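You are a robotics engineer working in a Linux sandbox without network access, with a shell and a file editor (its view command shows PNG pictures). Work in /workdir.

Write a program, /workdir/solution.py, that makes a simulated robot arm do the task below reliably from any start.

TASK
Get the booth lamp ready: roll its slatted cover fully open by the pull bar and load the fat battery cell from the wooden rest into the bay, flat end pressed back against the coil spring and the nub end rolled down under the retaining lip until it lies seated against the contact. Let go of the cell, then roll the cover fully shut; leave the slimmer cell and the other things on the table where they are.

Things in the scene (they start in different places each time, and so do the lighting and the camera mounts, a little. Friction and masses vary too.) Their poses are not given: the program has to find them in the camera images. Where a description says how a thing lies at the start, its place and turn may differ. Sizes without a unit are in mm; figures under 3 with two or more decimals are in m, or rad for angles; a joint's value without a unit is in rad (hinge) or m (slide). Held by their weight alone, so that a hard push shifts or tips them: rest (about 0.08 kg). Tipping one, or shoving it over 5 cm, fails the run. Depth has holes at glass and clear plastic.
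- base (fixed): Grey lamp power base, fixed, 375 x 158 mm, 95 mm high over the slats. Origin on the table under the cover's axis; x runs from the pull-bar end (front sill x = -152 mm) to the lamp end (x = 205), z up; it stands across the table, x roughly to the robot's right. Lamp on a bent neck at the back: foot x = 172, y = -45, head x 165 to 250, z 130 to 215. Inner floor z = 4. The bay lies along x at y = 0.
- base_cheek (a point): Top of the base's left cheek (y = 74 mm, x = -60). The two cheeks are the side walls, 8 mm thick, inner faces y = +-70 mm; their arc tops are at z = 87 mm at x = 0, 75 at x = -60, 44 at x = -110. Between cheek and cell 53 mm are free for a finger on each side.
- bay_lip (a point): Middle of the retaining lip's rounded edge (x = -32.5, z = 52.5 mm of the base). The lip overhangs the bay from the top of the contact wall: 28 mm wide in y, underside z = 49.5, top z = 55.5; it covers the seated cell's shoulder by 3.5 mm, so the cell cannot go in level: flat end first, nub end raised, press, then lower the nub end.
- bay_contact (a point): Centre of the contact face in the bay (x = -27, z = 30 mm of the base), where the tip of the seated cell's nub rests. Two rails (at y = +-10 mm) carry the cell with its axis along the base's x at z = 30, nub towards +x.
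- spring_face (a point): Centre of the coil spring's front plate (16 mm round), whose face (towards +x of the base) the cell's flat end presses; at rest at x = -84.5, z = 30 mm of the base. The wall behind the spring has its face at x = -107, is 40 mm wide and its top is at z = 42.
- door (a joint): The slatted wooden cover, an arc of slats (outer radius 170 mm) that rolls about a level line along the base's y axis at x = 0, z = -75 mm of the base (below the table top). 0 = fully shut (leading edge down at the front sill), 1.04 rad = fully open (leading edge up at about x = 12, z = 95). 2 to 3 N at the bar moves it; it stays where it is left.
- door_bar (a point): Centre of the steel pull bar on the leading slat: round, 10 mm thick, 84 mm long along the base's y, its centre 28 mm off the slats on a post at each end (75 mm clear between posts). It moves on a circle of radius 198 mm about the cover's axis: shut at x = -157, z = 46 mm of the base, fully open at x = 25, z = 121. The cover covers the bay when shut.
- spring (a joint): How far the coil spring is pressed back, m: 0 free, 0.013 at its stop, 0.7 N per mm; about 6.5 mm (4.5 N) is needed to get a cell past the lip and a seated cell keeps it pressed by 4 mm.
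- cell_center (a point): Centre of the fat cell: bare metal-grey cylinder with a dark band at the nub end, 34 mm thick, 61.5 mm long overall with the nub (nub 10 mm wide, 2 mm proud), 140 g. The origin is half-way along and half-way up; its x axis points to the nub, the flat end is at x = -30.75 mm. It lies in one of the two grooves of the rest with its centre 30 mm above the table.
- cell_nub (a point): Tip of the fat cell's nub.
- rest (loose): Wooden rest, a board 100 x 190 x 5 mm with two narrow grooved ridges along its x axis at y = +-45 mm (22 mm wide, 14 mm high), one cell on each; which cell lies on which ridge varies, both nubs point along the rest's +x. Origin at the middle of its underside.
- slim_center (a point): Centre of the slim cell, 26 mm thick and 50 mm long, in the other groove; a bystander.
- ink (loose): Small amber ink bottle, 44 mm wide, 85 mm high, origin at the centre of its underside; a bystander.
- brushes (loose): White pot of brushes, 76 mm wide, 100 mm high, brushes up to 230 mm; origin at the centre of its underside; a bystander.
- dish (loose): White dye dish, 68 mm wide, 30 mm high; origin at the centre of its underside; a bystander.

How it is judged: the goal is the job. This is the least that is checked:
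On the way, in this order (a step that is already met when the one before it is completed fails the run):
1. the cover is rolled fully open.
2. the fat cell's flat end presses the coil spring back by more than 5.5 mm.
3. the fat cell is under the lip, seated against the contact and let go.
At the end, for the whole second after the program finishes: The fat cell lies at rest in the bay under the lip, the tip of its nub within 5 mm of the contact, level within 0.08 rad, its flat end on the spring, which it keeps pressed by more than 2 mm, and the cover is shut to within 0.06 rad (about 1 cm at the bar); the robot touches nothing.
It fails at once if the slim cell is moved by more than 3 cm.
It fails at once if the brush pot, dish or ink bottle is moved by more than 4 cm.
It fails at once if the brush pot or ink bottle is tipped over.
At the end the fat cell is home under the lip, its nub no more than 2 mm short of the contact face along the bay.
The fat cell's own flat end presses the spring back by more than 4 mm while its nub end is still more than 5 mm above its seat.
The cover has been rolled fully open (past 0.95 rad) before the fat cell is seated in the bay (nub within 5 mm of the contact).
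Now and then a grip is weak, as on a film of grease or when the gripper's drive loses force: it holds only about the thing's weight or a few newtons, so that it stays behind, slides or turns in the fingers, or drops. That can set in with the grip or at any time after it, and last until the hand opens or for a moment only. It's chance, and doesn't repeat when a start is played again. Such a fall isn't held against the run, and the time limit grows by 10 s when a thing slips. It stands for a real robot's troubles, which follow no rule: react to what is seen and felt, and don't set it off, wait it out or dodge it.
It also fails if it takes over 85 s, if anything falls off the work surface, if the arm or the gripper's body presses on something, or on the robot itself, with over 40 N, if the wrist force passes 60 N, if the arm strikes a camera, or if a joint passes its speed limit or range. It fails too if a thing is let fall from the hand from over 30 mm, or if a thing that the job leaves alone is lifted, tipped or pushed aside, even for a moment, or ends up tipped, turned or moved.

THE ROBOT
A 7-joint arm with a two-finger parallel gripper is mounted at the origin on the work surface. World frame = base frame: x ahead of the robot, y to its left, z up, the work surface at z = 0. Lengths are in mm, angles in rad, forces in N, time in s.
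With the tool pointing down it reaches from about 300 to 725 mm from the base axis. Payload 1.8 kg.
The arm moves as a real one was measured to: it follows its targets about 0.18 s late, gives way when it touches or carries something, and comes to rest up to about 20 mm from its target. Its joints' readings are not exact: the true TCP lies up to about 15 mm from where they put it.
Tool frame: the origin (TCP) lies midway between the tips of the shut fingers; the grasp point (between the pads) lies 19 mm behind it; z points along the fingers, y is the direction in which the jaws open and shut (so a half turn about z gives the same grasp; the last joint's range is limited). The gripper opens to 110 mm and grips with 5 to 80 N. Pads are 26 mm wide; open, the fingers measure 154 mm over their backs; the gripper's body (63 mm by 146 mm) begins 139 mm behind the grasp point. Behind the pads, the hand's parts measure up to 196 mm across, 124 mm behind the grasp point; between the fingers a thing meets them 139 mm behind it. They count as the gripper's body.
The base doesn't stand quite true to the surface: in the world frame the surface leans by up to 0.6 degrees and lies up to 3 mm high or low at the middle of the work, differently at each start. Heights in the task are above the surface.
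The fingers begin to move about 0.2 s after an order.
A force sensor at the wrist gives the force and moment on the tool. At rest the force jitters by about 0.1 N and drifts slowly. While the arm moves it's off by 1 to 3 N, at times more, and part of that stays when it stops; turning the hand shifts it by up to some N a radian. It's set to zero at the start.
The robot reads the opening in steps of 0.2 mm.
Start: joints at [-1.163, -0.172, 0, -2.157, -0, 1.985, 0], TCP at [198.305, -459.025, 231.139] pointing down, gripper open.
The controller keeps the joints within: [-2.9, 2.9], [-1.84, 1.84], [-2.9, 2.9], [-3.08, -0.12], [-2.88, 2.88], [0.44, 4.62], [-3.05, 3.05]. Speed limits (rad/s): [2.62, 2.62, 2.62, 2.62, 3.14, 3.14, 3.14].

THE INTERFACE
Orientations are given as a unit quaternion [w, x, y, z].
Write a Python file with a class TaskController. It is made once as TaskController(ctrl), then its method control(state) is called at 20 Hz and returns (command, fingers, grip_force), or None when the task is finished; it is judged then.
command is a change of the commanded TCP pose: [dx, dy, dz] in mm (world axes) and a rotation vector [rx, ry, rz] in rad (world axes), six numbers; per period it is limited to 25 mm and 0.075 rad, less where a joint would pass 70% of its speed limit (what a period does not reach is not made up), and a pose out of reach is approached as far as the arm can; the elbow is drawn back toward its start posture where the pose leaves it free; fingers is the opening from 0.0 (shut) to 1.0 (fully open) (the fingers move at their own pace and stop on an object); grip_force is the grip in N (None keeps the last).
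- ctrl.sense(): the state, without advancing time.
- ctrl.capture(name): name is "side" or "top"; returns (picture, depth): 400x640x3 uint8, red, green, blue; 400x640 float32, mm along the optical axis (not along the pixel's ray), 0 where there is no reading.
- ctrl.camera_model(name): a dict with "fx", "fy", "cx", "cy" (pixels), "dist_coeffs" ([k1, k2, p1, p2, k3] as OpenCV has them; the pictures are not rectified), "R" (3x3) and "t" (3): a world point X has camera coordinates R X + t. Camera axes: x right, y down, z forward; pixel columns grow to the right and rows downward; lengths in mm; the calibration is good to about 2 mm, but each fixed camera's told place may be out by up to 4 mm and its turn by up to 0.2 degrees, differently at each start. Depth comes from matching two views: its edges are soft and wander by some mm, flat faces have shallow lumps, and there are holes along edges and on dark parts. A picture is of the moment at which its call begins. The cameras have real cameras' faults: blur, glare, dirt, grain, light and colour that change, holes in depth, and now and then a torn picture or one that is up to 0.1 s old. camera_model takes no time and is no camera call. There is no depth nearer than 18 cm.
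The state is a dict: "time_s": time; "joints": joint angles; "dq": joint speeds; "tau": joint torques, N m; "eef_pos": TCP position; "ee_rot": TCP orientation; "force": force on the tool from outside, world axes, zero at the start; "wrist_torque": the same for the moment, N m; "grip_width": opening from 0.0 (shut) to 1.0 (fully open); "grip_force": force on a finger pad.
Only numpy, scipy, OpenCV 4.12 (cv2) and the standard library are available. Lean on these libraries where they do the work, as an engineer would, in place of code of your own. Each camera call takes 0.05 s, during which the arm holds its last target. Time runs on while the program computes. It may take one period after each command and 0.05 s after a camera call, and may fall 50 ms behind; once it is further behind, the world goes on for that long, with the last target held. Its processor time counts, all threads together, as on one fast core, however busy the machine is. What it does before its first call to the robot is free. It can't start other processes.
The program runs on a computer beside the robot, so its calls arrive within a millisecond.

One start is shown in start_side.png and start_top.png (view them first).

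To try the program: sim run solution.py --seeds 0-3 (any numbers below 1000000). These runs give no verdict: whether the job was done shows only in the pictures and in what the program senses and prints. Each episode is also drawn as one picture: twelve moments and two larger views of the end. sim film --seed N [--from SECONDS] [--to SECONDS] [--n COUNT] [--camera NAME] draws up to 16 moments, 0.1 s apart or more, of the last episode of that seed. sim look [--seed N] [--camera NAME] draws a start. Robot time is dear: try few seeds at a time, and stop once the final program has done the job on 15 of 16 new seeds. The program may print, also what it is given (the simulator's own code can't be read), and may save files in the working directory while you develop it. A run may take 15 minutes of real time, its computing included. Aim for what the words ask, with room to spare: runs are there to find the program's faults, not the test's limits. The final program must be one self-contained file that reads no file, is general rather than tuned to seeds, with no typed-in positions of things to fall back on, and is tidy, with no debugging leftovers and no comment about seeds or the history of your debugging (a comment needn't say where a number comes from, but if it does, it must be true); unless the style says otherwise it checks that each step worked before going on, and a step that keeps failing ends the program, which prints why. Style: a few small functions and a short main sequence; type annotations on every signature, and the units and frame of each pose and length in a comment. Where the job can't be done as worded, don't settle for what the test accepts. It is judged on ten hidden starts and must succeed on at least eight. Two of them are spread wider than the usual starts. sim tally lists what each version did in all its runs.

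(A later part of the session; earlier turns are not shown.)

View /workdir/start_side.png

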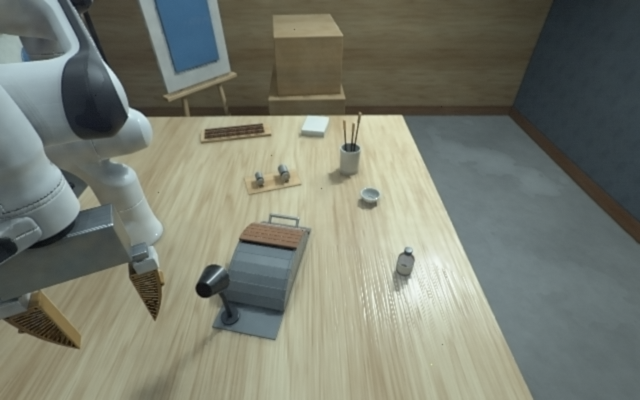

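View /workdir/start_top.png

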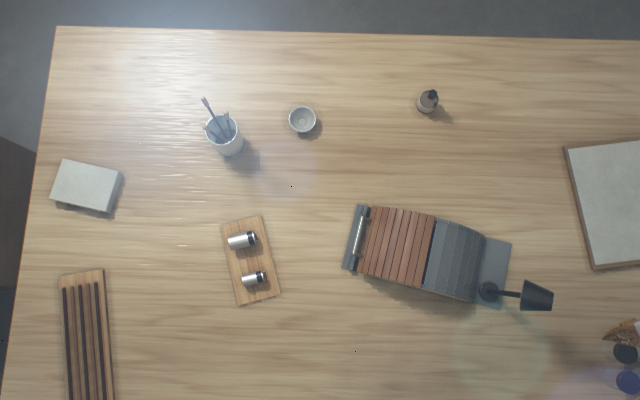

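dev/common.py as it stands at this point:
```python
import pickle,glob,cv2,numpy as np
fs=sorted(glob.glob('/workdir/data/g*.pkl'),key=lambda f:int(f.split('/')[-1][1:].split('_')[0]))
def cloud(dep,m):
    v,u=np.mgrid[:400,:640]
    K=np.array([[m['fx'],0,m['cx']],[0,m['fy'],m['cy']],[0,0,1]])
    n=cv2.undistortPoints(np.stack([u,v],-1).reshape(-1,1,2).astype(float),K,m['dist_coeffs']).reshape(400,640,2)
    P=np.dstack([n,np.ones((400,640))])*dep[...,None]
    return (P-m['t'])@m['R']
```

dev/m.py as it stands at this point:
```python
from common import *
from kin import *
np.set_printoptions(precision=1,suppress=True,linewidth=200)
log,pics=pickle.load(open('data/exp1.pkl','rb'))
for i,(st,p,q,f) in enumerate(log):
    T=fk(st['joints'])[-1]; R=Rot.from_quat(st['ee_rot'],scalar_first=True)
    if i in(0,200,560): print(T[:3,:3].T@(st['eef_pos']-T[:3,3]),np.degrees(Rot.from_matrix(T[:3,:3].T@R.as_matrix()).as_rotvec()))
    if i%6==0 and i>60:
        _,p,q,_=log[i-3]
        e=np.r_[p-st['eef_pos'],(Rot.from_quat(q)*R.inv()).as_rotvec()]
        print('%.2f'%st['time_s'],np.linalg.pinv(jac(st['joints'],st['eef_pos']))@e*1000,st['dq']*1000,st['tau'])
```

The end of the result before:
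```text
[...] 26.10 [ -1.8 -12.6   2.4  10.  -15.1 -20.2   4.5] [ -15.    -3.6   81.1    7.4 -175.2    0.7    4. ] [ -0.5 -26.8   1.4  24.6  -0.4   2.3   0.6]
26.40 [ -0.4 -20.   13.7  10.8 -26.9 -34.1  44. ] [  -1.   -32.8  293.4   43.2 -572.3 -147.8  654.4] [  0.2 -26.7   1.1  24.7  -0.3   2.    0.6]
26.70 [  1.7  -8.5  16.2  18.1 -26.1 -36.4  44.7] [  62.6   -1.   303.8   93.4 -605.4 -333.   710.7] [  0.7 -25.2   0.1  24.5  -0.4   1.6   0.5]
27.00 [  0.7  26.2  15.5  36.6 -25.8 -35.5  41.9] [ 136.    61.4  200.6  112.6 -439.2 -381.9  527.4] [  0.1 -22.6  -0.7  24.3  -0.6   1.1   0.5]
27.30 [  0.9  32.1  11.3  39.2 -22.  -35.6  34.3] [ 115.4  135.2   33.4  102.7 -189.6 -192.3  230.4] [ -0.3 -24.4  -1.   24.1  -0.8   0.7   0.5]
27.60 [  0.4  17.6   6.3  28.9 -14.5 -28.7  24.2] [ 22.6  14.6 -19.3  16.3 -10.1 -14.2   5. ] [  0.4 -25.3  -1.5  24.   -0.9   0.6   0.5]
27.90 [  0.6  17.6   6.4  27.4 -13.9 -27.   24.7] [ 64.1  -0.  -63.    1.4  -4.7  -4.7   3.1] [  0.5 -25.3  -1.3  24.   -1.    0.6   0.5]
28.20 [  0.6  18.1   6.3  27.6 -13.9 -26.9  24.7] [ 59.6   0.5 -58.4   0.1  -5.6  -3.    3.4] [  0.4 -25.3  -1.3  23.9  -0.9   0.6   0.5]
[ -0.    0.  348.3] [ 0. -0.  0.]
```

```bash
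cd /workdir; cat > dev/vis.py <<'E'
from dataclasses import dataclass
import cv2, numpy as np
from scipy import ndimage, optimize
from scipy.spatial.transform import Rotation
AXIS_Z=-75.; SLAT_R=170.; HOOD_R=162.; BAR_R=198.; SHUT=-0.914
def photograph(frames,model):
    pictures,depths=map(np.array,zip(*frames))
    seen=(depths>0).sum(0)
    depth=depths.sum(0)/np.maximum(seen,1)
    nearest=ndimage.distance_transform_edt(seen==0,return_distances=False,return_indices=True)
    depth=depth[tuple(nearest)]
    v,u=np.indices(depth.shape)
    rays=np.dstack([(u-model['cx'])/model['fx'],(v-model['cy'])/model['fy'],np.ones(depth.shape)])
    return pictures.mean(0),(rays*depth[...,None]-model['t'])@model['R'],-model['t']@model['R']
def find_table(points):
    p=points[::4,::4].reshape(-1,3); p=p[np.hypot(p[:,0],p[:,1])<800]
    A=np.c_[p[:,:2],np.ones(len(p))]; plane=np.zeros(3)
    for band in (20,10,5,4):
        on=abs(p[:,2]-A@plane)<band
        plane=np.linalg.lstsq(A[on],p[on,2],rcond=None)[0]
    return Rotation.align_vectors([-plane[0],-plane[1],1],[0,0,1])[0],np.array([0,0,plane[2]])
def polar(p):
    return np.hypot(p[...,0],p[...,2]-AXIS_Z),np.arctan2(p[...,0],p[...,2]-AXIS_Z)
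def find_base(points):
    lean,origin=find_table(points)
    level=(points-origin)@lean.as_matrix()
    labels,_=ndimage.label((level[...,2]>45)&(level[...,2]<105))
    arc=level[labels==1+np.argmax(np.bincount(labels.ravel())[1:])]
    def local(pose,p): return Rotation.from_euler('z',-pose[2]).apply(p-[pose[0],pose[1],0])
    centre=arc[:,:2].mean(0); major=np.linalg.eigh(np.cov(arc[:,:2].T))[1][:,1]
    pose=np.r_[centre,np.arctan2(major[1],major[0])]
    tall=local(pose,level[(level[...,2]>125)&(level[...,2]<220)])
    lamp=tall[(abs(abs(tall[:,0])-210)<60)&(abs(tall[:,1])<100)]
    if np.median(lamp[:,0])<0: pose[2]+=np.pi
    def gap(pose,p):
        q=local(pose,p); return polar(q)[0]-np.where(q[:,0]<15,SLAT_R,HOOD_R)
    q=local(pose,arc); mid=arc[(abs(q[:,1])<62)&(abs(q[:,0]-20)>25)]
    fit=optimize.least_squares(lambda v:np.r_[gap(v[:3],mid)+v[3],local(v[:3],np.r_[centre,0])[1]],np.r_[pose,0],loss='soft_l1',f_scale=2)
    pose=fit.x[:3]
    q=local(pose,arc); skin=q[abs(gap(pose,arc)+fit.x[3])<3]
    ends=np.percentile(skin[:,1],[3,97])
    turn=Rotation.from_euler('z',pose[2])
    return lean*turn,origin+lean.apply(np.r_[pose[:2],0]+turn.apply([0,ends.mean(),0])),np.median(abs(fit.fun)),np.ptp(ends)
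def find_bar(p):
    r,a=polar(p)
    on=(abs(p[...,1])<35)&(r>183)&(r<212)&(p[...,2]>28)&(a<0.3)
    top=on&(r>np.median(r[on]))
    return np.median(a[top])-SHUT,on.sum(),np.median(r[top])
def cells(pic,p,eye):
    labels,n=ndimage.label(p[...,2]>24)
    out=[]
    for i,box in enumerate(ndimage.find_objects(labels),1):
        m=labels[box]==i
        if not 100<m.sum()<800: continue
        q=p[box][m]; top=np.percentile(q[:,2],85)
        if not 30<top<55: continue
        flat=eye+(q-eye)*((top-12-eye[2])/(q[:,2]-eye[2]))[:,None]
        val,vec=np.linalg.eigh(np.cov(flat[:,:2].T))
        out.append((flat.mean(0),np.arctan2(vec[1,1],vec[0,1]),np.sqrt(12*val),top))
    return out
E
cat > dev/m.py <<'E'
from common import *
from vis import *
import time
np.set_printoptions(precision=1,suppress=True,linewidth=200)
ims=[];cs=[]
for f in fs:
    d=pickle.load(open(f,'rb')); m=d['top_m']; t=time.time()
    pic,W,eye=photograph(d['top'],m); R,o,e,w=find_base(W); p=(W-o)@R.as_matrix(); eye=R.inv().apply(eye-o)
    print(o,R.as_euler('xyz',degrees=True),round(e,2),round(w,1),'%.3f %d %.1f'%find_bar(p),round(time.time()-t,2))
    C=cells(pic,p,eye)
    def samp(P):
        c=(P@R.as_matrix().T+o)@m['R'].T+m['t']; return cv2.remap(pic.astype(np.float32),(c[...,0]/c[...,2]*m['fx']+m['cx']).astype(np.float32),(c[...,1]/c[...,2]*m['fy']+m['cy']).astype(np.float32),cv2.INTER_CUBIC)[...,::-1].clip(0,255).astype(np.uint8).copy()
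    y,x=np.mgrid[100:-100:-.5,-110:110:.5]; im=samp(np.dstack([x,y,np.sqrt(np.where(x<15,170,162)**2-x*x)-75]))
    for yy in (-78,78): im[int((100-yy)*2),::4]=(0,255,0)
    for c,a,s,top in C: print('   ',c,round(np.degrees(a)%180,1),s,round(top,1))
    c,a,s,top=max([k for k in C if k[2][1]<72 and k[2][0]<45],key=lambda k:k[3])
    c2=min([k for k in C],key=lambda k:abs(np.linalg.norm(k[0]-c)-90))[0]; print('    pair',round((np.degrees(np.arctan2(*(c2-c)[1::-1]))+90)%180,1))
    a=(a+np.pi/2)%np.pi-np.pi/2
    y,x=np.mgrid[30:-30:-.2,-44:44:.2]; ci=samp(np.dstack([c[0]+x*np.cos(a)-y*np.sin(a),c[1]+x*np.sin(a)+y*np.cos(a),x*0+30]))
    cv2.rectangle(ci,(220-154,150-85),(220+144,150+85),(0,255,0),1)
    ims.append(np.vstack([im,ci]))
cv2.imwrite('pics/d.png',np.vstack([np.hstack(ims[i:i+4]) for i in (0,4,8)]))
E
python3 dev/m.py
```

View /workdir/pics/d.png

```text
[ 523.9 -249.9    1.4] [  -0.2    0.2 -105.7] 1.1 142.3 0.192 104 195.1 0.34
    [-455.6 -126.5   34.7] 27.3 [34.6 58.1] 46.7
    [-419.9 -209.5   26.8] 23.3 [24.4 52.6] 38.8
    pair 23.3
[451.6 -32.7  -0.4] [ -0.4   0.3 -75.8] 1.0 139.0 0.042 120 196.5 0.21
    [-332.8   55.7   26.2] 162.8 [23.4 48.4] 38.2
    [-356.7  -31.4   33.5] 159.8 [32.1 60.6] 45.5
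    pair 164.7
[570.3 -72.6   1. ] [   0.     0.4 -104.2] 1.04 141.2 0.136 128 196.0 0.17
    [-424.2  -98.    33.9] 173.3 [33.1 65.7] 45.9
    [-434.9 -188.7   26.3] 176.5 [21.9 50.8] 38.3
    pair 173.2
[444.8 -84.2  -0.8] [ -0.1   0.5 -98.2] 1.13 139.3 0.162 100 194.8 0.16
    [-325.1 -115.2   33.3] 170.4 [29.5 61. ] 45.3
    [-344.1 -202.5   26.4] 174.1 [24.3 46.1] 38.4
    [ -36.2 -392.4   28.9] 6.6 [11.8 52.7] 40.9
    pair 167.7
[552.3 -64.1   0.5] [  0.5  -0.  -87.6] 1.16 140.8 0.153 105 193.5 0.2
    [-426.1    4.6   32. ] 162.3 [32.4 60.9] 44.0
    [-448.6  -82.9   25.7] 159.5 [24.1 49. ] 37.7
    pair 165.6
[ 566.1 -194.    -1. ] [  -0.4   -0.1 -105.3] 1.07 141.1 0.179 92 194.9 0.2
    [-361.1 -136.5   25.8] 3.1 [23. 51.] 37.8
    [-352.3 -226.5   33.4] 1.5 [30.2 59.6] 45.4
    pair 5.6
[ 503.2 -169.9    5.6] [ -0.3  -0.1 -94.6] 1.08 140.9 0.172 89 194.9 0.13
    [-432.9  -17.3   34.9] 176.4 [34.  64.8] 46.9
    [-431.2 -108.1   26.9] 178.6 [21.5 47.5] 38.9
    pair 1.1
[ 597.8 -145.9   -2.5] [  0.4   0.5 -98.7] 1.1 140.8 0.175 105 195.5 0.15
    [-375.2  -94.6   26. ] 14.1 [24.1 50.3] 38.0
    [-338.4 -178.8   33.9] 24.6 [33.  60.1] 45.9
    pair 23.6
[ 464.7 -151.5    2.7] [ -0.3  -0.1 -80.9] 1.1 139.8 0.070 148 196.8 0.14
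    [-320.1   74.7   33.1] 160.0 [33.3 60.6] 45.1
    [-342.8  -10.2   26.4] 164.5 [21.7 46.6] 38.4
    pair 165.0
[ 596.1 -161.4    2.5] [ -0.3  -0.2 -81.3] 1.06 141.0 0.100 110 197.1 0.18
    [-478.3   47.2   33.4] 11.1 [33.1 63.6] 45.4
    [-466.2  -41.5   25.8] 7.4 [22.9 48.1] 37.8
    pair 7.7
[512.7 -78.7  -0.9] [  -0.6    0.3 -102. ] 1.12 139.6 0.112 120 195.8 0.2
    [-410.7 -134.8   25.3] 30.2 [21.2 49.5] 37.3
    [-373.7 -214.8   34.7] 23.6 [32.7 64.6] 46.7
    pair 24.8
[ 495.  -213.3   -6.1] [   0.2   -0.1 -106.8] 1.31 140.8 0.156 118 198.1 0.16
    [-401.2 -133.7   25.1] 4.5 [20.8 46.2] 37.1
    [-393.8 -223.7   34.1] 0.8 [34.3 60.3] 46.1
    pair 4.7
```

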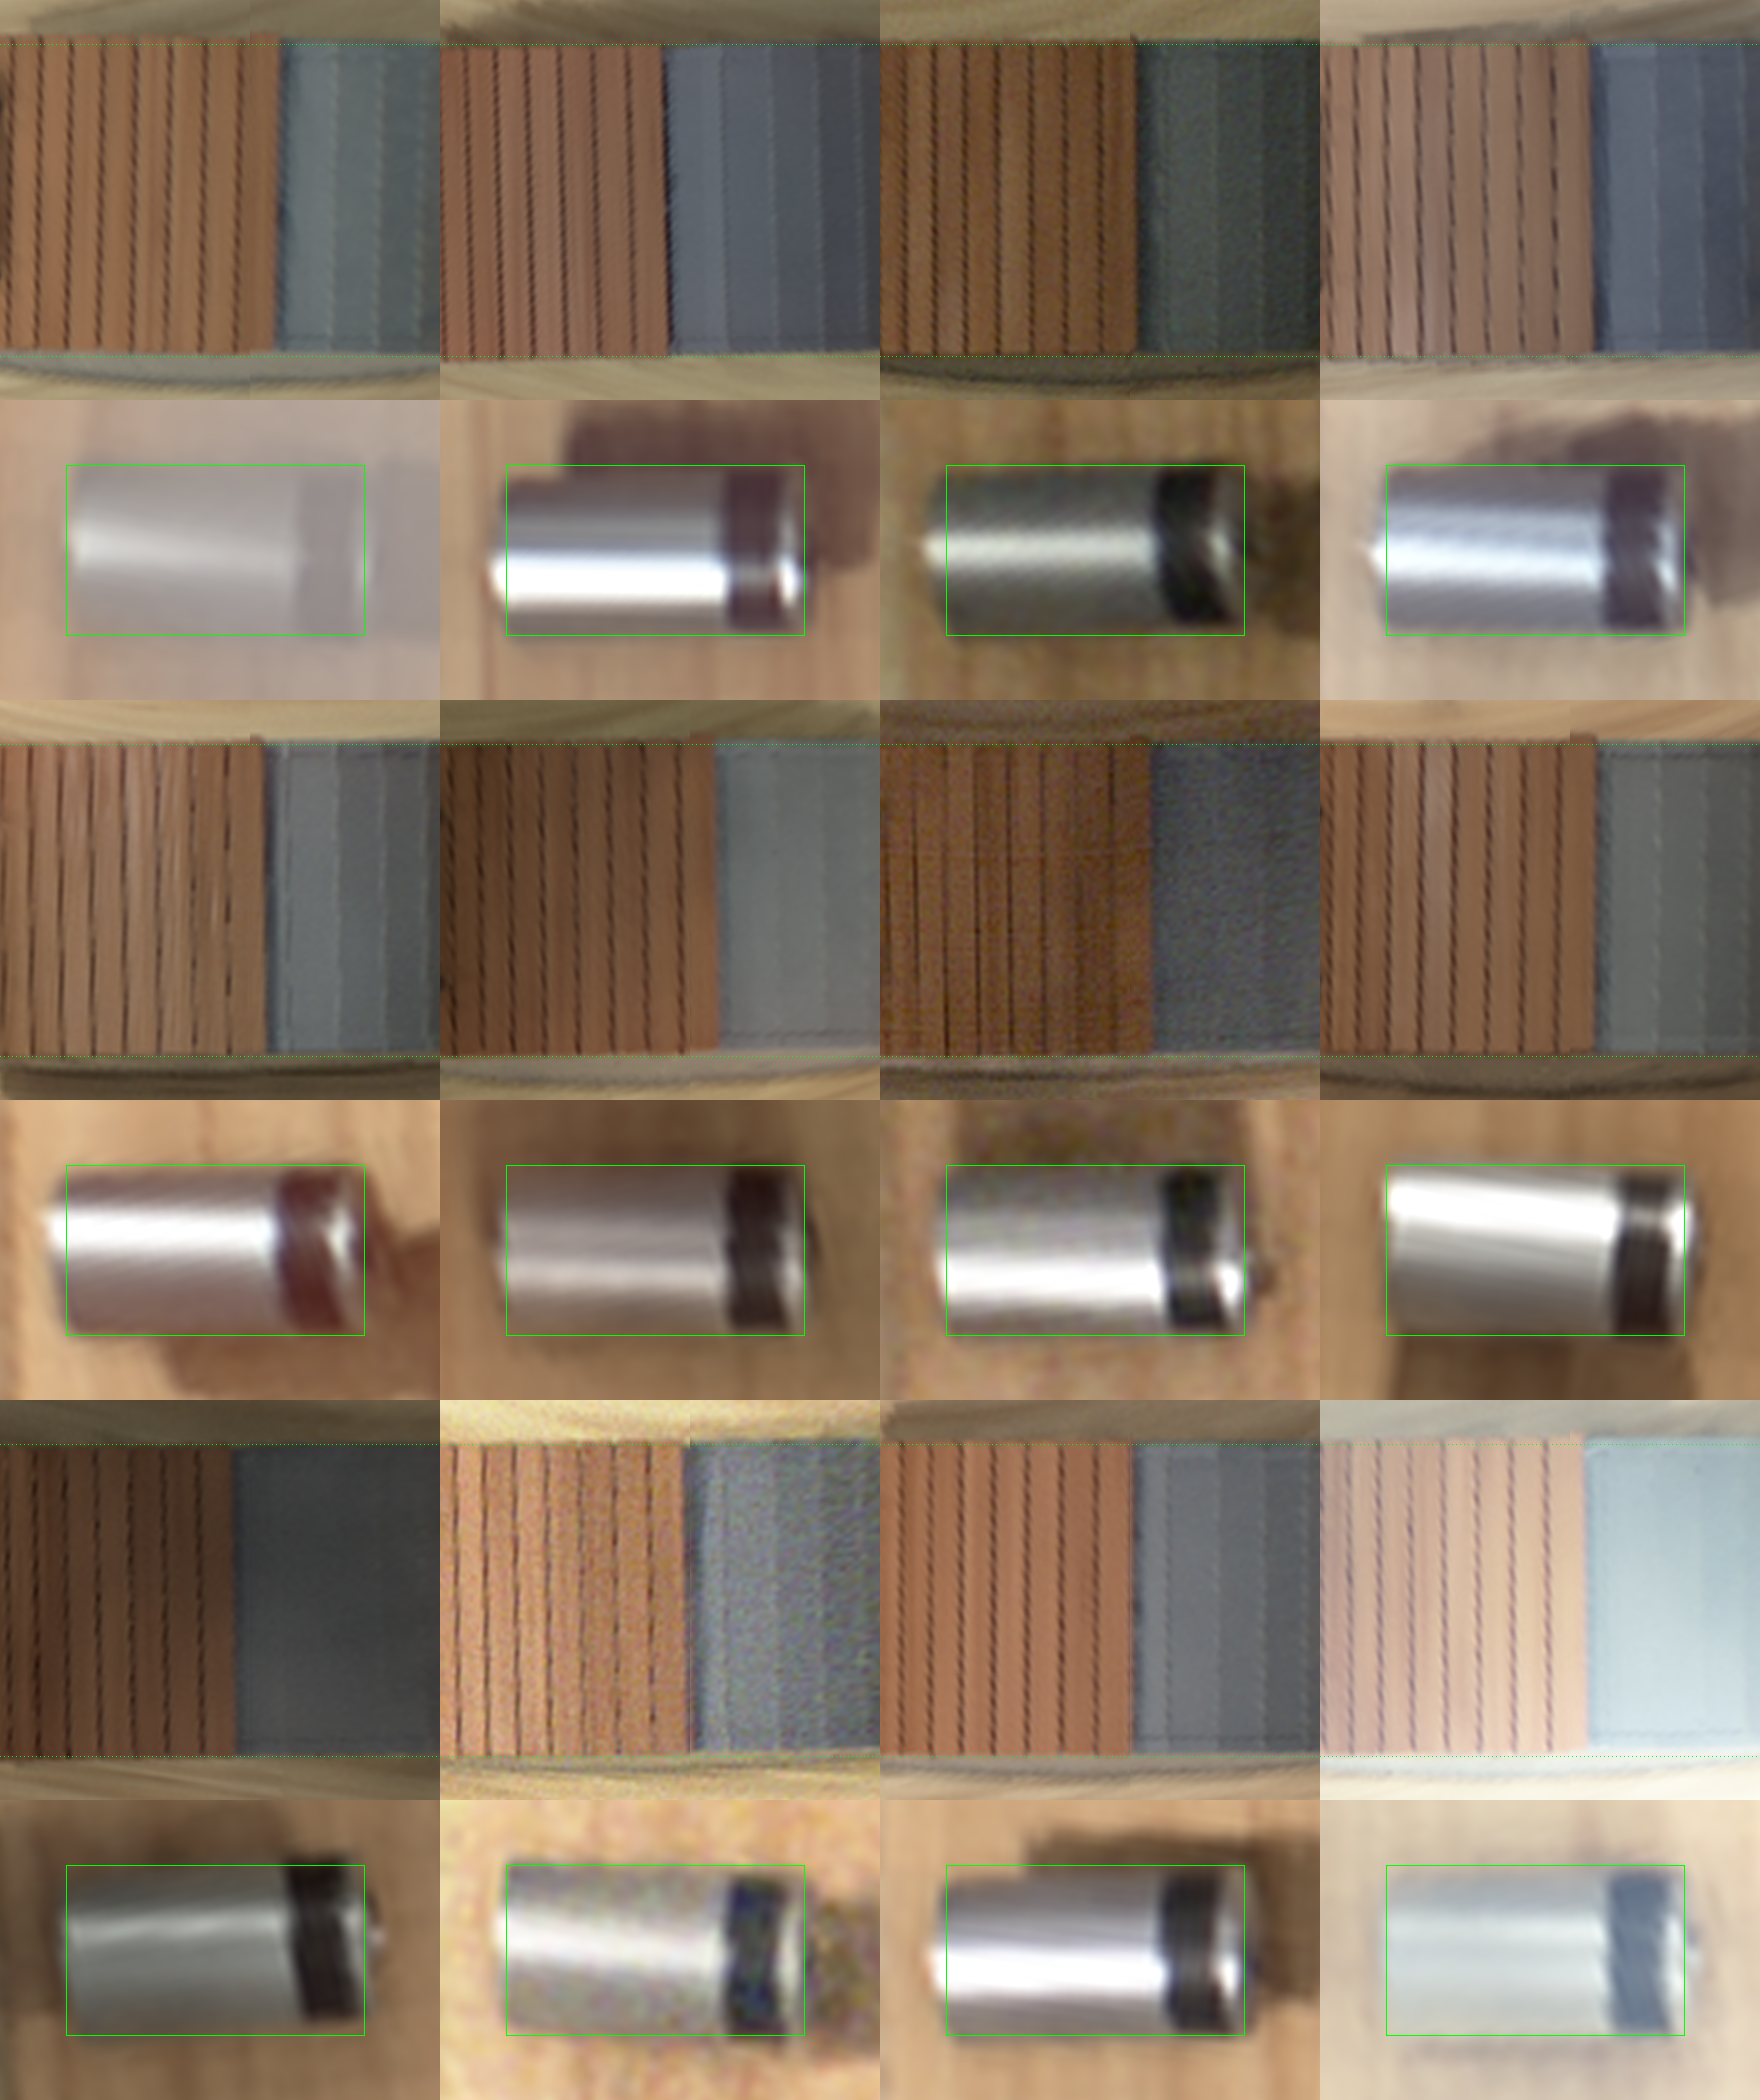

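```bash
cd /workdir; cat > solution.py <<'E'
"""Open the lamp base's cover, load the fat cell into the bay, shut the cover.

Units: mm, rad, N, s. Unless marked "world", everything is in the base frame:
origin on the table under the cover's axis, x from the pull bar to the lamp, z up.
A hand pose is [x, y, z, yaw, lean]: the TCP, the heading of the tool's x axis about z,
and then a turn about the base's y axis (0 = pointing down, < 0 = wrist towards -x).
"""
from collections import deque
from dataclasses import dataclass
from typing import Any, Callable, Generator, Optional

import cv2
import numpy as np
from scipy import interpolate, ndimage, optimize
from scipy.spatial.transform import Rotation

Array = np.ndarray
Command = tuple[Array, float, float]
Steps = Generator[Command, None, Any]

X, Y, Z = np.eye(3)
DT = 0.05
FULL_OPENING = 110.0
LAG_PERIODS = 4
STIFFNESS = 0.75

AXIS_Z = -75.0
SLAT_RADIUS, HOOD_RADIUS, BAR_RADIUS = 170.0, 162.0, 198.0
BAR_SHUT = np.arctan2(-157.0, 46.0 - AXIS_Z)
COVER_OPEN = 1.04
LIP = np.array([-29.5, 0.0, 52.5])
LIP_RADIUS, LIP_HALF_WIDTH = 3.0, 14.0
PLATE_TOP = np.array([-84.5, 0.0, 38.0])
SPRING_TRAVEL, SPRING_SEATED = 13.0, 4.0
CELL_RADIUS, CELL_HALF = 17.0, 30.75
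SEAT = np.array([-27.0 - CELL_HALF, 0.0, 30.0])
TIP_HALF = 2.0
GRASP_DEPTH = 12.0
TILT = 0.61
PRESS = 13.0


class Failure(Exception):
    """A step did not do what it should."""


@dataclass
class Frame:
    turn: Rotation
    origin: Array

    def local(self, world: Array) -> Array:
        return (world - self.origin) @ self.turn.as_matrix()


@dataclass
class View:
    grey: Array
    points: Array
    eye: Array


@dataclass
class Cell:
    centre: Array
    yaw: float


def photograph(ctrl: Any) -> View:
    pictures, depths = map(np.array, zip(*(ctrl.capture("top") for _ in range(4))))
    model = ctrl.camera_model("top")
    seen = (depths > 0).sum(0)
    nearest = ndimage.distance_transform_edt(seen == 0, return_distances=False, return_indices=True)
    depth = (depths.sum(0) / np.maximum(seen, 1))[tuple(nearest)]
    v, u = np.indices(depth.shape)
    rays = np.dstack([(u - model["cx"]) / model["fx"], (v - model["cy"]) / model["fy"], np.ones(depth.shape)])
    return View(pictures.mean((0, 3)), (rays * depth[..., None] - model["t"]) @ model["R"], -model["t"] @ model["R"])


def polar(points: Array) -> tuple[Array, Array]:
    x, z = points[..., 0], points[..., 2] - AXIS_Z
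    return np.hypot(x, z), np.arctan2(x, z) - BAR_SHUT


def find_table(world: Array) -> Frame:
    points = world[::4, ::4].reshape(-1, 3)
    points = points[np.hypot(points[:, 0], points[:, 1]) < 800]
    terms, plane = np.c_[points[:, :2], np.ones(len(points))], np.zeros(3)
    for band in (20, 10, 5, 4):
        near = abs(points[:, 2] - terms @ plane) < band
        plane = np.linalg.lstsq(terms[near], points[near, 2], rcond=None)[0]
    return Frame(Rotation.align_vectors([-plane[0], -plane[1], 1], Z)[0], plane[2] * Z)


def find_base(world: Array) -> Frame:
    table = find_table(world)
    level = table.local(world)
    labels, _ = ndimage.label((level[..., 2] > 45) & (level[..., 2] < 105))
    arc = level[labels == 1 + np.argmax(np.bincount(labels.ravel())[1:])]
    centre = arc.mean(0) * (X + Y)

    def frame(yaw: float, x: float = 0.0, y: float = 0.0) -> Frame:
        turn = Rotation.from_euler("z", yaw)
        return Frame(turn, centre + turn.apply([x, y, 0]))

    def off_arc(fit: Array, points: Array) -> Array:
        p = frame(*fit[:2]).local(points)
        return polar(p)[0] - np.where(p[:, 0] < 15, SLAT_RADIUS, HOOD_RADIUS) + fit[2]

    major = np.linalg.eigh(np.cov(arc[:, :2].T))[1][:, 1]
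    yaw = np.arctan2(major[1], major[0])
    tall = frame(yaw).local(level[(level[..., 2] > 125) & (level[..., 2] < 220)])
    lamp = tall[(abs(abs(tall[:, 0]) - 210) < 60) & (abs(tall[:, 1]) < 100)]
    yaw += np.pi * (np.median(lamp[:, 0]) < 0)
    rough = frame(yaw).local(arc)
    inner = arc[(abs(rough[:, 1]) < 62) & (abs(rough[:, 0] - 20) > 25)]
    fit = optimize.least_squares(off_arc, [yaw, 0, 0], args=(inner,), loss="soft_l1", f_scale=2).x
    skin = frame(*fit[:2]).local(arc[abs(off_arc(fit, arc)) < 3])
    base = frame(*fit[:2], np.percentile(skin[:, 1], [3, 97]).mean())
    return Frame(table.turn * base.turn, table.origin + table.turn.apply(base.origin))


def cover_angle(view: View) -> float:
    radius, angle = polar(view.points)
    bar = (abs(view.points[..., 1]) < 35) & (abs(radius - BAR_RADIUS) < 15) & (abs(angle - 0.52) < 0.65)
    if bar.sum() < 15:
        raise Failure("the pull bar is not in sight")
    return float(np.median(angle[bar & (radius >= np.median(radius[bar]))]))


def find_cell(view: View) -> Cell:
    labels, _ = ndimage.label(view.points[..., 2] > 24)
    blobs = []
    for label, box in enumerate(ndimage.find_objects(labels), 1):
        p = view.points[box][labels[box] == label]
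        top = np.percentile(p[:, 2], 85)
        if 100 < len(p) < 600 and 33 < top < 52:
            flat = view.eye + (p - view.eye) * ((top - 12 - view.eye[2]) / (p[:, 2:] - view.eye[2]))
            blobs.append((len(p), flat.mean(0)))
    pairs = [(abs(np.linalg.norm(a - b) - 90), a, b) for m, a in blobs for n, b in blobs if m > n]
    _, fat, slim = min(pairs, key=lambda pair: pair[0])
    yaw = np.arctan(-(slim - fat)[0] / (slim - fat)[1])
    return Cell(np.r_[fat[:2], 30.0], yaw)


def attitude(pose: Array) -> Rotation:
    return Rotation.from_euler("xzy", [np.pi, pose[3], pose[4]])


def shifted(pose: Array, offset: Array) -> Array:
    return pose + np.r_[offset, 0, 0]


def holding(point: Array, yaw: float, lean: float, depth: float = GRASP_DEPTH) -> Array:
    pose = np.r_[point, yaw, lean]
    return shifted(pose, attitude(pose).apply(depth * Z))


class Arm:
    def __init__(self, state: dict, base: Frame) -> None:
        self.state, self.base = state, base
        self.error = np.zeros(3)
        self.zero = np.zeros(3)
        self.trim = np.zeros(6)
        self.opening, self.grip = FULL_OPENING, 20.0
        heading = self.turn.apply(X)
        self.pose = np.r_[self.position, np.pi / 2 - np.arctan2(heading[0], heading[1]), 0]
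        self.sent = self.position, self.turn
        self.history = deque([self.pose] * LAG_PERIODS, LAG_PERIODS)

    @property
    def position(self) -> Array:
        return self.base.local(self.state["eef_pos"]) - self.error

    @property
    def turn(self) -> Rotation:
        return self.base.turn.inv() * Rotation.from_quat(self.state["ee_rot"], scalar_first=True)

    @property
    def force(self) -> Array:
        return self.base.turn.inv().apply(self.state["force"]) - self.zero

    @property
    def width(self) -> float:
        return self.state["grip_width"] * FULL_OPENING

    def tare(self) -> None:
        self.zero = self.zero + self.force

    def stay(self) -> None:
        self.pose = np.r_[self.position, self.pose[3:]]
        self.history.extend([self.pose] * LAG_PERIODS)

    def correct(self, error: Array) -> None:
        self.error = self.error + error
        self.stay()

    def step(self, pose: Array, push: Optional[Array] = None, give: float = 0.0) -> Command:
        if np.linalg.norm(self.force) > 35:
            pass
        due = self.history[0]
        miss = due[:3] - self.position + give * self.force
        if push is not None:
            along = push / np.linalg.norm(push)
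            miss += along * (np.clip((self.force + push) @ along / STIFFNESS, -6, 6) - miss @ along)
        calm = 1 / (1 + (np.linalg.norm(pose[:3] - due[:3]) / 25) ** 2)
        twist = (attitude(due) * self.turn.inv()).as_rotvec()
        self.trim += DT * calm * np.r_[5 * miss, np.clip(twist, -0.02, 0.02)]
        self.trim = np.clip(self.trim, *np.outer([-1, 1], [45, 45, 45, 0.2, 0.2, 0.2]))
        target = (pose[:3] + self.error + self.trim[:3] + 0.5 * calm * miss,
                  Rotation.from_rotvec(self.trim[3:]) * attitude(pose))
        change = np.array([target[0] - self.sent[0], (target[1] * self.sent[1].inv()).as_rotvec()])
        change /= np.maximum(1, np.linalg.norm(change, axis=1) / [24, 0.07])[:, None]
        self.sent = self.sent[0] + change[0], Rotation.from_rotvec(change[1]) * self.sent[1]
        self.pose = pose
        self.history.append(pose)
        return self.base.turn.apply(change).ravel(), self.opening / FULL_OPENING, self.grip

    def wait(self, seconds: float, until: Callable[[], bool] = lambda: False, **mode: Any) -> Steps:
        for _ in range(round(seconds / DT)):
            if until():
                return True
            yield self.step(self.pose, **mode)
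        return False

    def settle(self, within: float = 1.5) -> Steps:
        yield from self.wait(0.2)
        yield from self.wait(1.0, lambda: np.linalg.norm(self.pose[:3] - self.position) < within)

    def move(self, *poses: Array, speed: float = 260.0, **mode: Any) -> Steps:
        poses = np.array([self.pose, *poses])
        legs = np.diff(poses, axis=0)
        spans = np.maximum(np.linalg.norm(legs[:, :3], axis=1) / speed, np.linalg.norm(legs[:, 3:], axis=1) / 1.0)
        knots = np.r_[0, np.cumsum(spans + 1e-3)]
        path = interpolate.PchipInterpolator(knots / knots[-1], poses)
        duration = knots[-1] + 0.35
        ramp = min(0.35 / duration, 0.5)
        count = round(duration / DT)
        middles = (np.arange(count) + 0.5) / count
        progress = np.cumsum(np.minimum(np.minimum(middles, 1 - middles), ramp))
        for pose in path(progress / progress[-1]):
            yield self.step(pose, **mode)

    def feel(self, direction: Array, reach: float, force: float = 2.5, speed: float = 25.0, **mode: Any) -> Steps:
        start = self.position
        for _ in range(round((reach + 20) / speed / DT)):
            if -self.force @ direction > force:
                self.stay()
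                return self.position
            if (self.position - start) @ direction > reach:
                break
            yield self.step(shifted(self.pose, direction * speed * DT), **mode)
        raise Failure("felt nothing")

    def fingers(self, opening: float, grip: float = 20.0, **mode: Any) -> Steps:
        self.opening, self.grip = opening, grip
        yield from self.wait(0.6, **mode)


def look(ctrl: Any, arm: Arm) -> Steps:
    azimuth = np.arctan2(*arm.base.origin[1::-1]) - 0.3
    aside = arm.base.local(np.array([410 * np.cos(azimuth), 410 * np.sin(azimuth), 250]))
    yield from arm.move(np.r_[arm.pose[:2], max(arm.pose[2], 170), arm.pose[3], 0], np.r_[aside, 0.7 * np.pi, 0])
    yield from arm.wait(0.2)
    view = photograph(ctrl)
    return View(view.grey, arm.base.local(view.points), arm.base.local(view.eye))


def touch_cover(arm: Arm) -> Steps:
    arm.opening = 0.0
    crown = np.array([-15, 0, AXIS_Z + SLAT_RADIUS + 22, np.pi / 2, 0])
    yield from arm.move(np.r_[arm.pose[:2], 260, arm.pose[3:]], np.r_[60, -60, 250, np.pi / 2, 0], crown, speed=330)
    yield from arm.settle(4)
    arm.tare()
    top = yield from arm.feel(-Z, 45)
    yield from arm.move(np.r_[top + 12 * Z, crown[3:]], np.r_[top + [-80, 0, -8], crown[3:]], speed=160)
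    yield from arm.settle(4)
    arm.tare()
    slope = yield from arm.feel(-Z, 45)
    tips = np.array([top, slope + TIP_HALF * X])
    x, z = optimize.fsolve(lambda e: polar(tips - [e[0], 0, e[1]])[0] - SLAT_RADIUS, [0, 0])
    arm.correct(np.array([x, 0, z]))
    yield from arm.move(shifted(arm.pose, 25 * Z))


def at_bar(angle: float, depth: float = 13.0) -> Array:
    bar = AXIS_Z * Z + Rotation.from_euler("y", BAR_SHUT + angle).apply(BAR_RADIUS * Z)
    return holding(bar, np.pi / 2, -0.55 * (1 - angle / COVER_OPEN), depth)


def roll_cover(arm: Arm, start: float, end: float) -> Steps:
    above = at_bar(start, -25)
    yield from arm.move(np.r_[above[:2] - [10, 0], max(above[2] + 20, min(arm.pose[2], 170)), above[3:]] , above)
    yield from arm.fingers(36) if False else iter(())
    arm.opening = 36
    yield from arm.settle(4)
    yield from arm.move(at_bar(start), speed=90)
    yield from arm.settle(3)
    arm.tare()
    yield from arm.fingers(0, 25, give=0.5)
    if not 6 < arm.width < 15:
        raise Failure("missed the pull bar")
    sign = np.sign(end - start)
    yield from arm.move(*map(at_bar, np.linspace(start, end - 0.04 * sign, 9)[1:]), speed=90, give=0.5)
    tangent = sign * Rotation.from_euler("y", BAR_SHUT + end).apply(X)
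    yield from arm.feel(tangent, 30, 8, give=0.3)
    yield from arm.fingers(32, give=0.5)
    yield from arm.move(at_bar(end, -25))


def touch_lip(arm: Arm) -> Steps:
    arm.opening = 66
    astride = np.r_[LIP - [6, 0, 10], np.pi, 0]
    yield from arm.move(np.r_[astride[:2], 150, astride[3:]], shifted(astride, 40 * Z), astride)
    yield from arm.settle(4)
    arm.tare()
    touch = yield from arm.feel(Y, 42)
    arm.correct(Y * (touch[1] - arm.width / 2 + LIP_HALF_WIDTH))
    yield from arm.move(shifted(arm.pose, -6 * Y + 40 * Z), np.r_[-70, 0, 125, astride[3:]])


def pick_cell(arm: Arm, cell: Cell) -> Steps:
    grasp = holding(cell.centre, cell.yaw + np.pi, 0)
    arm.opening = 62
    yield from arm.move(shifted(grasp, 100 * Z), shifted(grasp, 45 * Z))
    yield from arm.settle(3)
    yield from arm.move(grasp, speed=80)
    yield from arm.settle(1.2)
    arm.tare()
    yield from arm.fingers(0, 50)
    if abs(arm.width - 2 * CELL_RADIUS) > 5:
        raise Failure("missed the cell")
    yield from arm.move(shifted(grasp, 90 * Z))


def insert_cell(arm: Arm) -> Steps:
    axis, _, up = Rotation.from_euler("y", -TILT).apply(np.eye(3))
    on_lip = axis * (PLATE_TOP @ axis + CELL_HALF + 13) + up * (LIP @ up + LIP_RADIUS + CELL_RADIUS)
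    ready = holding(on_lip + 10 * up, np.pi, -TILT)
    yield from arm.move(shifted(ready, 50 * Z), ready)
    yield from arm.settle(2)
    arm.tare()
    touch = yield from arm.feel(-up, 22, 2.0, 20)
    arm.correct(up * ((touch - holding(on_lip, np.pi, -TILT)[:3]) @ up))
    yield from arm.move(holding(on_lip + 3 * up - 5 * axis, np.pi, -TILT), speed=40)
    yield from arm.feel(-axis, 24, 2.0, 20)
    if not (yield from arm.wait(3, lambda: arm.force[0] > PRESS - 1, push=-PRESS * X)):
        raise Failure("the spring does not push back")
    arm.stay()
    face = arm.position + GRASP_DEPTH * up - CELL_HALF * axis
    poses = []
    for share in np.linspace(0, 1, 6)[1:]:
        tilt = TILT * (1 - share)
        flat_end = np.array([face[0], 0, face[2] + share * (SEAT[2] - face[2])])
        poses.append(holding(flat_end + Rotation.from_euler("y", -tilt).apply(CELL_HALF * X), np.pi, -tilt))
    yield from arm.move(*poses, speed=12, push=-PRESS * X, give=0.2)
    yield from arm.wait(0.3, push=-PRESS * X, give=0.2)
    pressed = arm.position
    arm.pose = shifted(arm.pose, -3 * Z)
    yield from arm.wait(2.5, lambda: arm.force[0] < -3, push=4 * X, give=0.7)
    arm.stay()
    print("travel", arm.position - pressed, arm.position, arm.force)
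    yield from arm.fingers(52, give=1.0)
    yield from arm.move(shifted(arm.pose, 50 * Z), speed=120)


class TaskController:
    def __init__(self, ctrl: Any) -> None:
        self.ctrl = ctrl
        self.arm: Optional[Arm] = None
        self.steps = self.job()

    def control(self, state: dict) -> Optional[Command]:
        if self.arm:
            self.arm.state = state
        try:
            return next(self.steps, None)
        except Failure as failure:
            print(f"Stopped: {failure}")
            return None

    def job(self) -> Steps:
        view = photograph(self.ctrl)
        base = find_base(view.points)
        view = View(view.grey, base.local(view.points), base.local(view.eye))
        self.arm = arm = Arm(self.ctrl.sense(), base)
        cell = find_cell(view)
        yield from touch_cover(arm)
        yield from roll_cover(arm, cover_angle(view), COVER_OPEN)
        view = yield from look(self.ctrl, arm)
        print("cover", cover_angle(view))
        yield from touch_lip(arm)
        yield from pick_cell(arm, cell)
        yield from insert_cell(arm)
        view = yield from look(self.ctrl, arm)
        yield from roll_cover(arm, cover_angle(view), 0.0)
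        view = yield from look(self.ctrl, arm)
        print("cover", cover_angle(view))
E
python3 - <<'E'
s=open('/workdir/solution.py').read()
s=s.replace("    yield from arm.fingers(36) if False else iter(())\n    arm.opening = 36\n","").replace("    above = at_bar(start, -25)\n","    above = at_bar(start, -25)\n    arm.opening = 36\n")
open('/workdir/solution.py','w').write(s)
E
cat > dev/suffix.py <<'E'

import pickle as _pk, traceback as _tb
np.set_printoptions(precision=1,suppress=True,linewidth=200)
_Base=TaskController
class _Ctrl:
    def __init__(s,c): s.c=c; s.frames=[]
    def capture(s,n):
        r=s.c.capture(n); s.frames.append((s.c.sense()['time_s'],n,r)); return r
    def __getattr__(s,k): return getattr(s.c,k)
class TaskController(_Base):
    def __init__(s,ctrl):
        s.k=_Ctrl(ctrl); super().__init__(s.k); s.log=[]; s.tag=int(abs(ctrl.camera_model('top')['t'][0])*1000)
    def where(s):
        g=s.steps; n=[]
        while g is not None and getattr(g,'gi_frame',None): n.append('%s:%d'%(g.gi_code.co_name,g.gi_frame.f_lineno)); g=g.gi_yieldfrom
        return n
    def control(s,st):
        try: o=super().control(st)
        except Exception: _tb.print_exc(); print(_tb.format_exc()); o=None
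        a=s.arm
        if a:
            if o is not None and 'FAULT' in globals(): o=FAULT(s,st,o)
            s.log.append(dict(t=st['time_s'],w=s.where(),pose=a.pose.copy(),due=a.history[0].copy(),pos=a.position,F=a.force,err=a.error.copy(),trim=a.trim.copy(),wd=a.width,gf=st['grip_force'],q=st['joints'],M=st['wrist_torque'],tw=(attitude(a.history[0])*a.turn.inv()).as_rotvec(),zero=a.zero.copy()))
        if o is None or len(s.log)%400==0 or (st['time_s']>84 and len(s.log)%40==0):
            _pk.dump(dict(log=s.log,frames=s.k.frames if o is None else [],m=s.k.camera_model('top'),base=(a.base.turn.as_quat(),a.base.origin) if a else None),open('/workdir/data/r_%d.pkl'%s.tag,'wb'))
        if o is None: print('tag',s.tag,'error',a.error if a else None)
        return o
E
cat > dev/run.sh <<'E'
#!/bin/bash
cd /workdir; cat solution.py dev/suffix.py $2 > dev/logged.py; sim run dev/logged.py --seeds $1
E
chmod +x dev/run.sh
cat > dev/show.py <<'E'
import pickle,sys,numpy as np
d=pickle.load(open('/workdir/data/r_%s.pkl'%sys.argv[1],'rb')); L=d['log']
t0,t1,n=(float(sys.argv[2]),float(sys.argv[3]),int(sys.argv[4])) if len(sys.argv)>2 else (0,999,0)
f=lambda v,w=6:''.join('%*.1f'%(w,x) for x in v)
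for i,r in enumerate(L):
    last=i+1==len(L) or [x for x in L[i+1]['w'] if x.split(':')[0] not in('move','wait','feel','settle','fingers')]!=[x for x in r['w'] if x.split(':')[0] not in('move','wait','feel','settle','fingers')]
    if t0<=r['t']<=t1 and (last or (n and i%n==0)):
        print('%5.2f %-28s p%s ln%5.1f e%s F%s tr%s tw%s w%5.1f g%4.0f'%(r['t'],'/'.join([x for x in r['w'][1:] if x.split(':')[0] not in('move','wait','feel','settle','fingers')][-1:]+[x.split(':')[0] for x in r['w'][-1:]])[:28],f(r['pos'],7),np.degrees(r['pose'][4]),f(r['pos']-r['due'][:3],5),f(r['F'],5),f(r['trim'][:3],5),f(np.degrees(r['tw']),4),r['wd'],r['gf']))
E
dev/run.sh 1
```

```text
seed 1: ran (37.48 s, 0.07 s of it while the program computed)
  peaks (forces smoothed over 0.04 s; joint_speed as a share of its limit): {'wrist_N': 13.95, 'joint_speed': 0.67}
  printed:
    cover 1.0377006395636068
    Stopped: the spring does not push back
    tag 172896 error [13.  -1.5  5.1]
seed 1 drawn, picture: /workdir/pics/film_14_1.png
1 run
```

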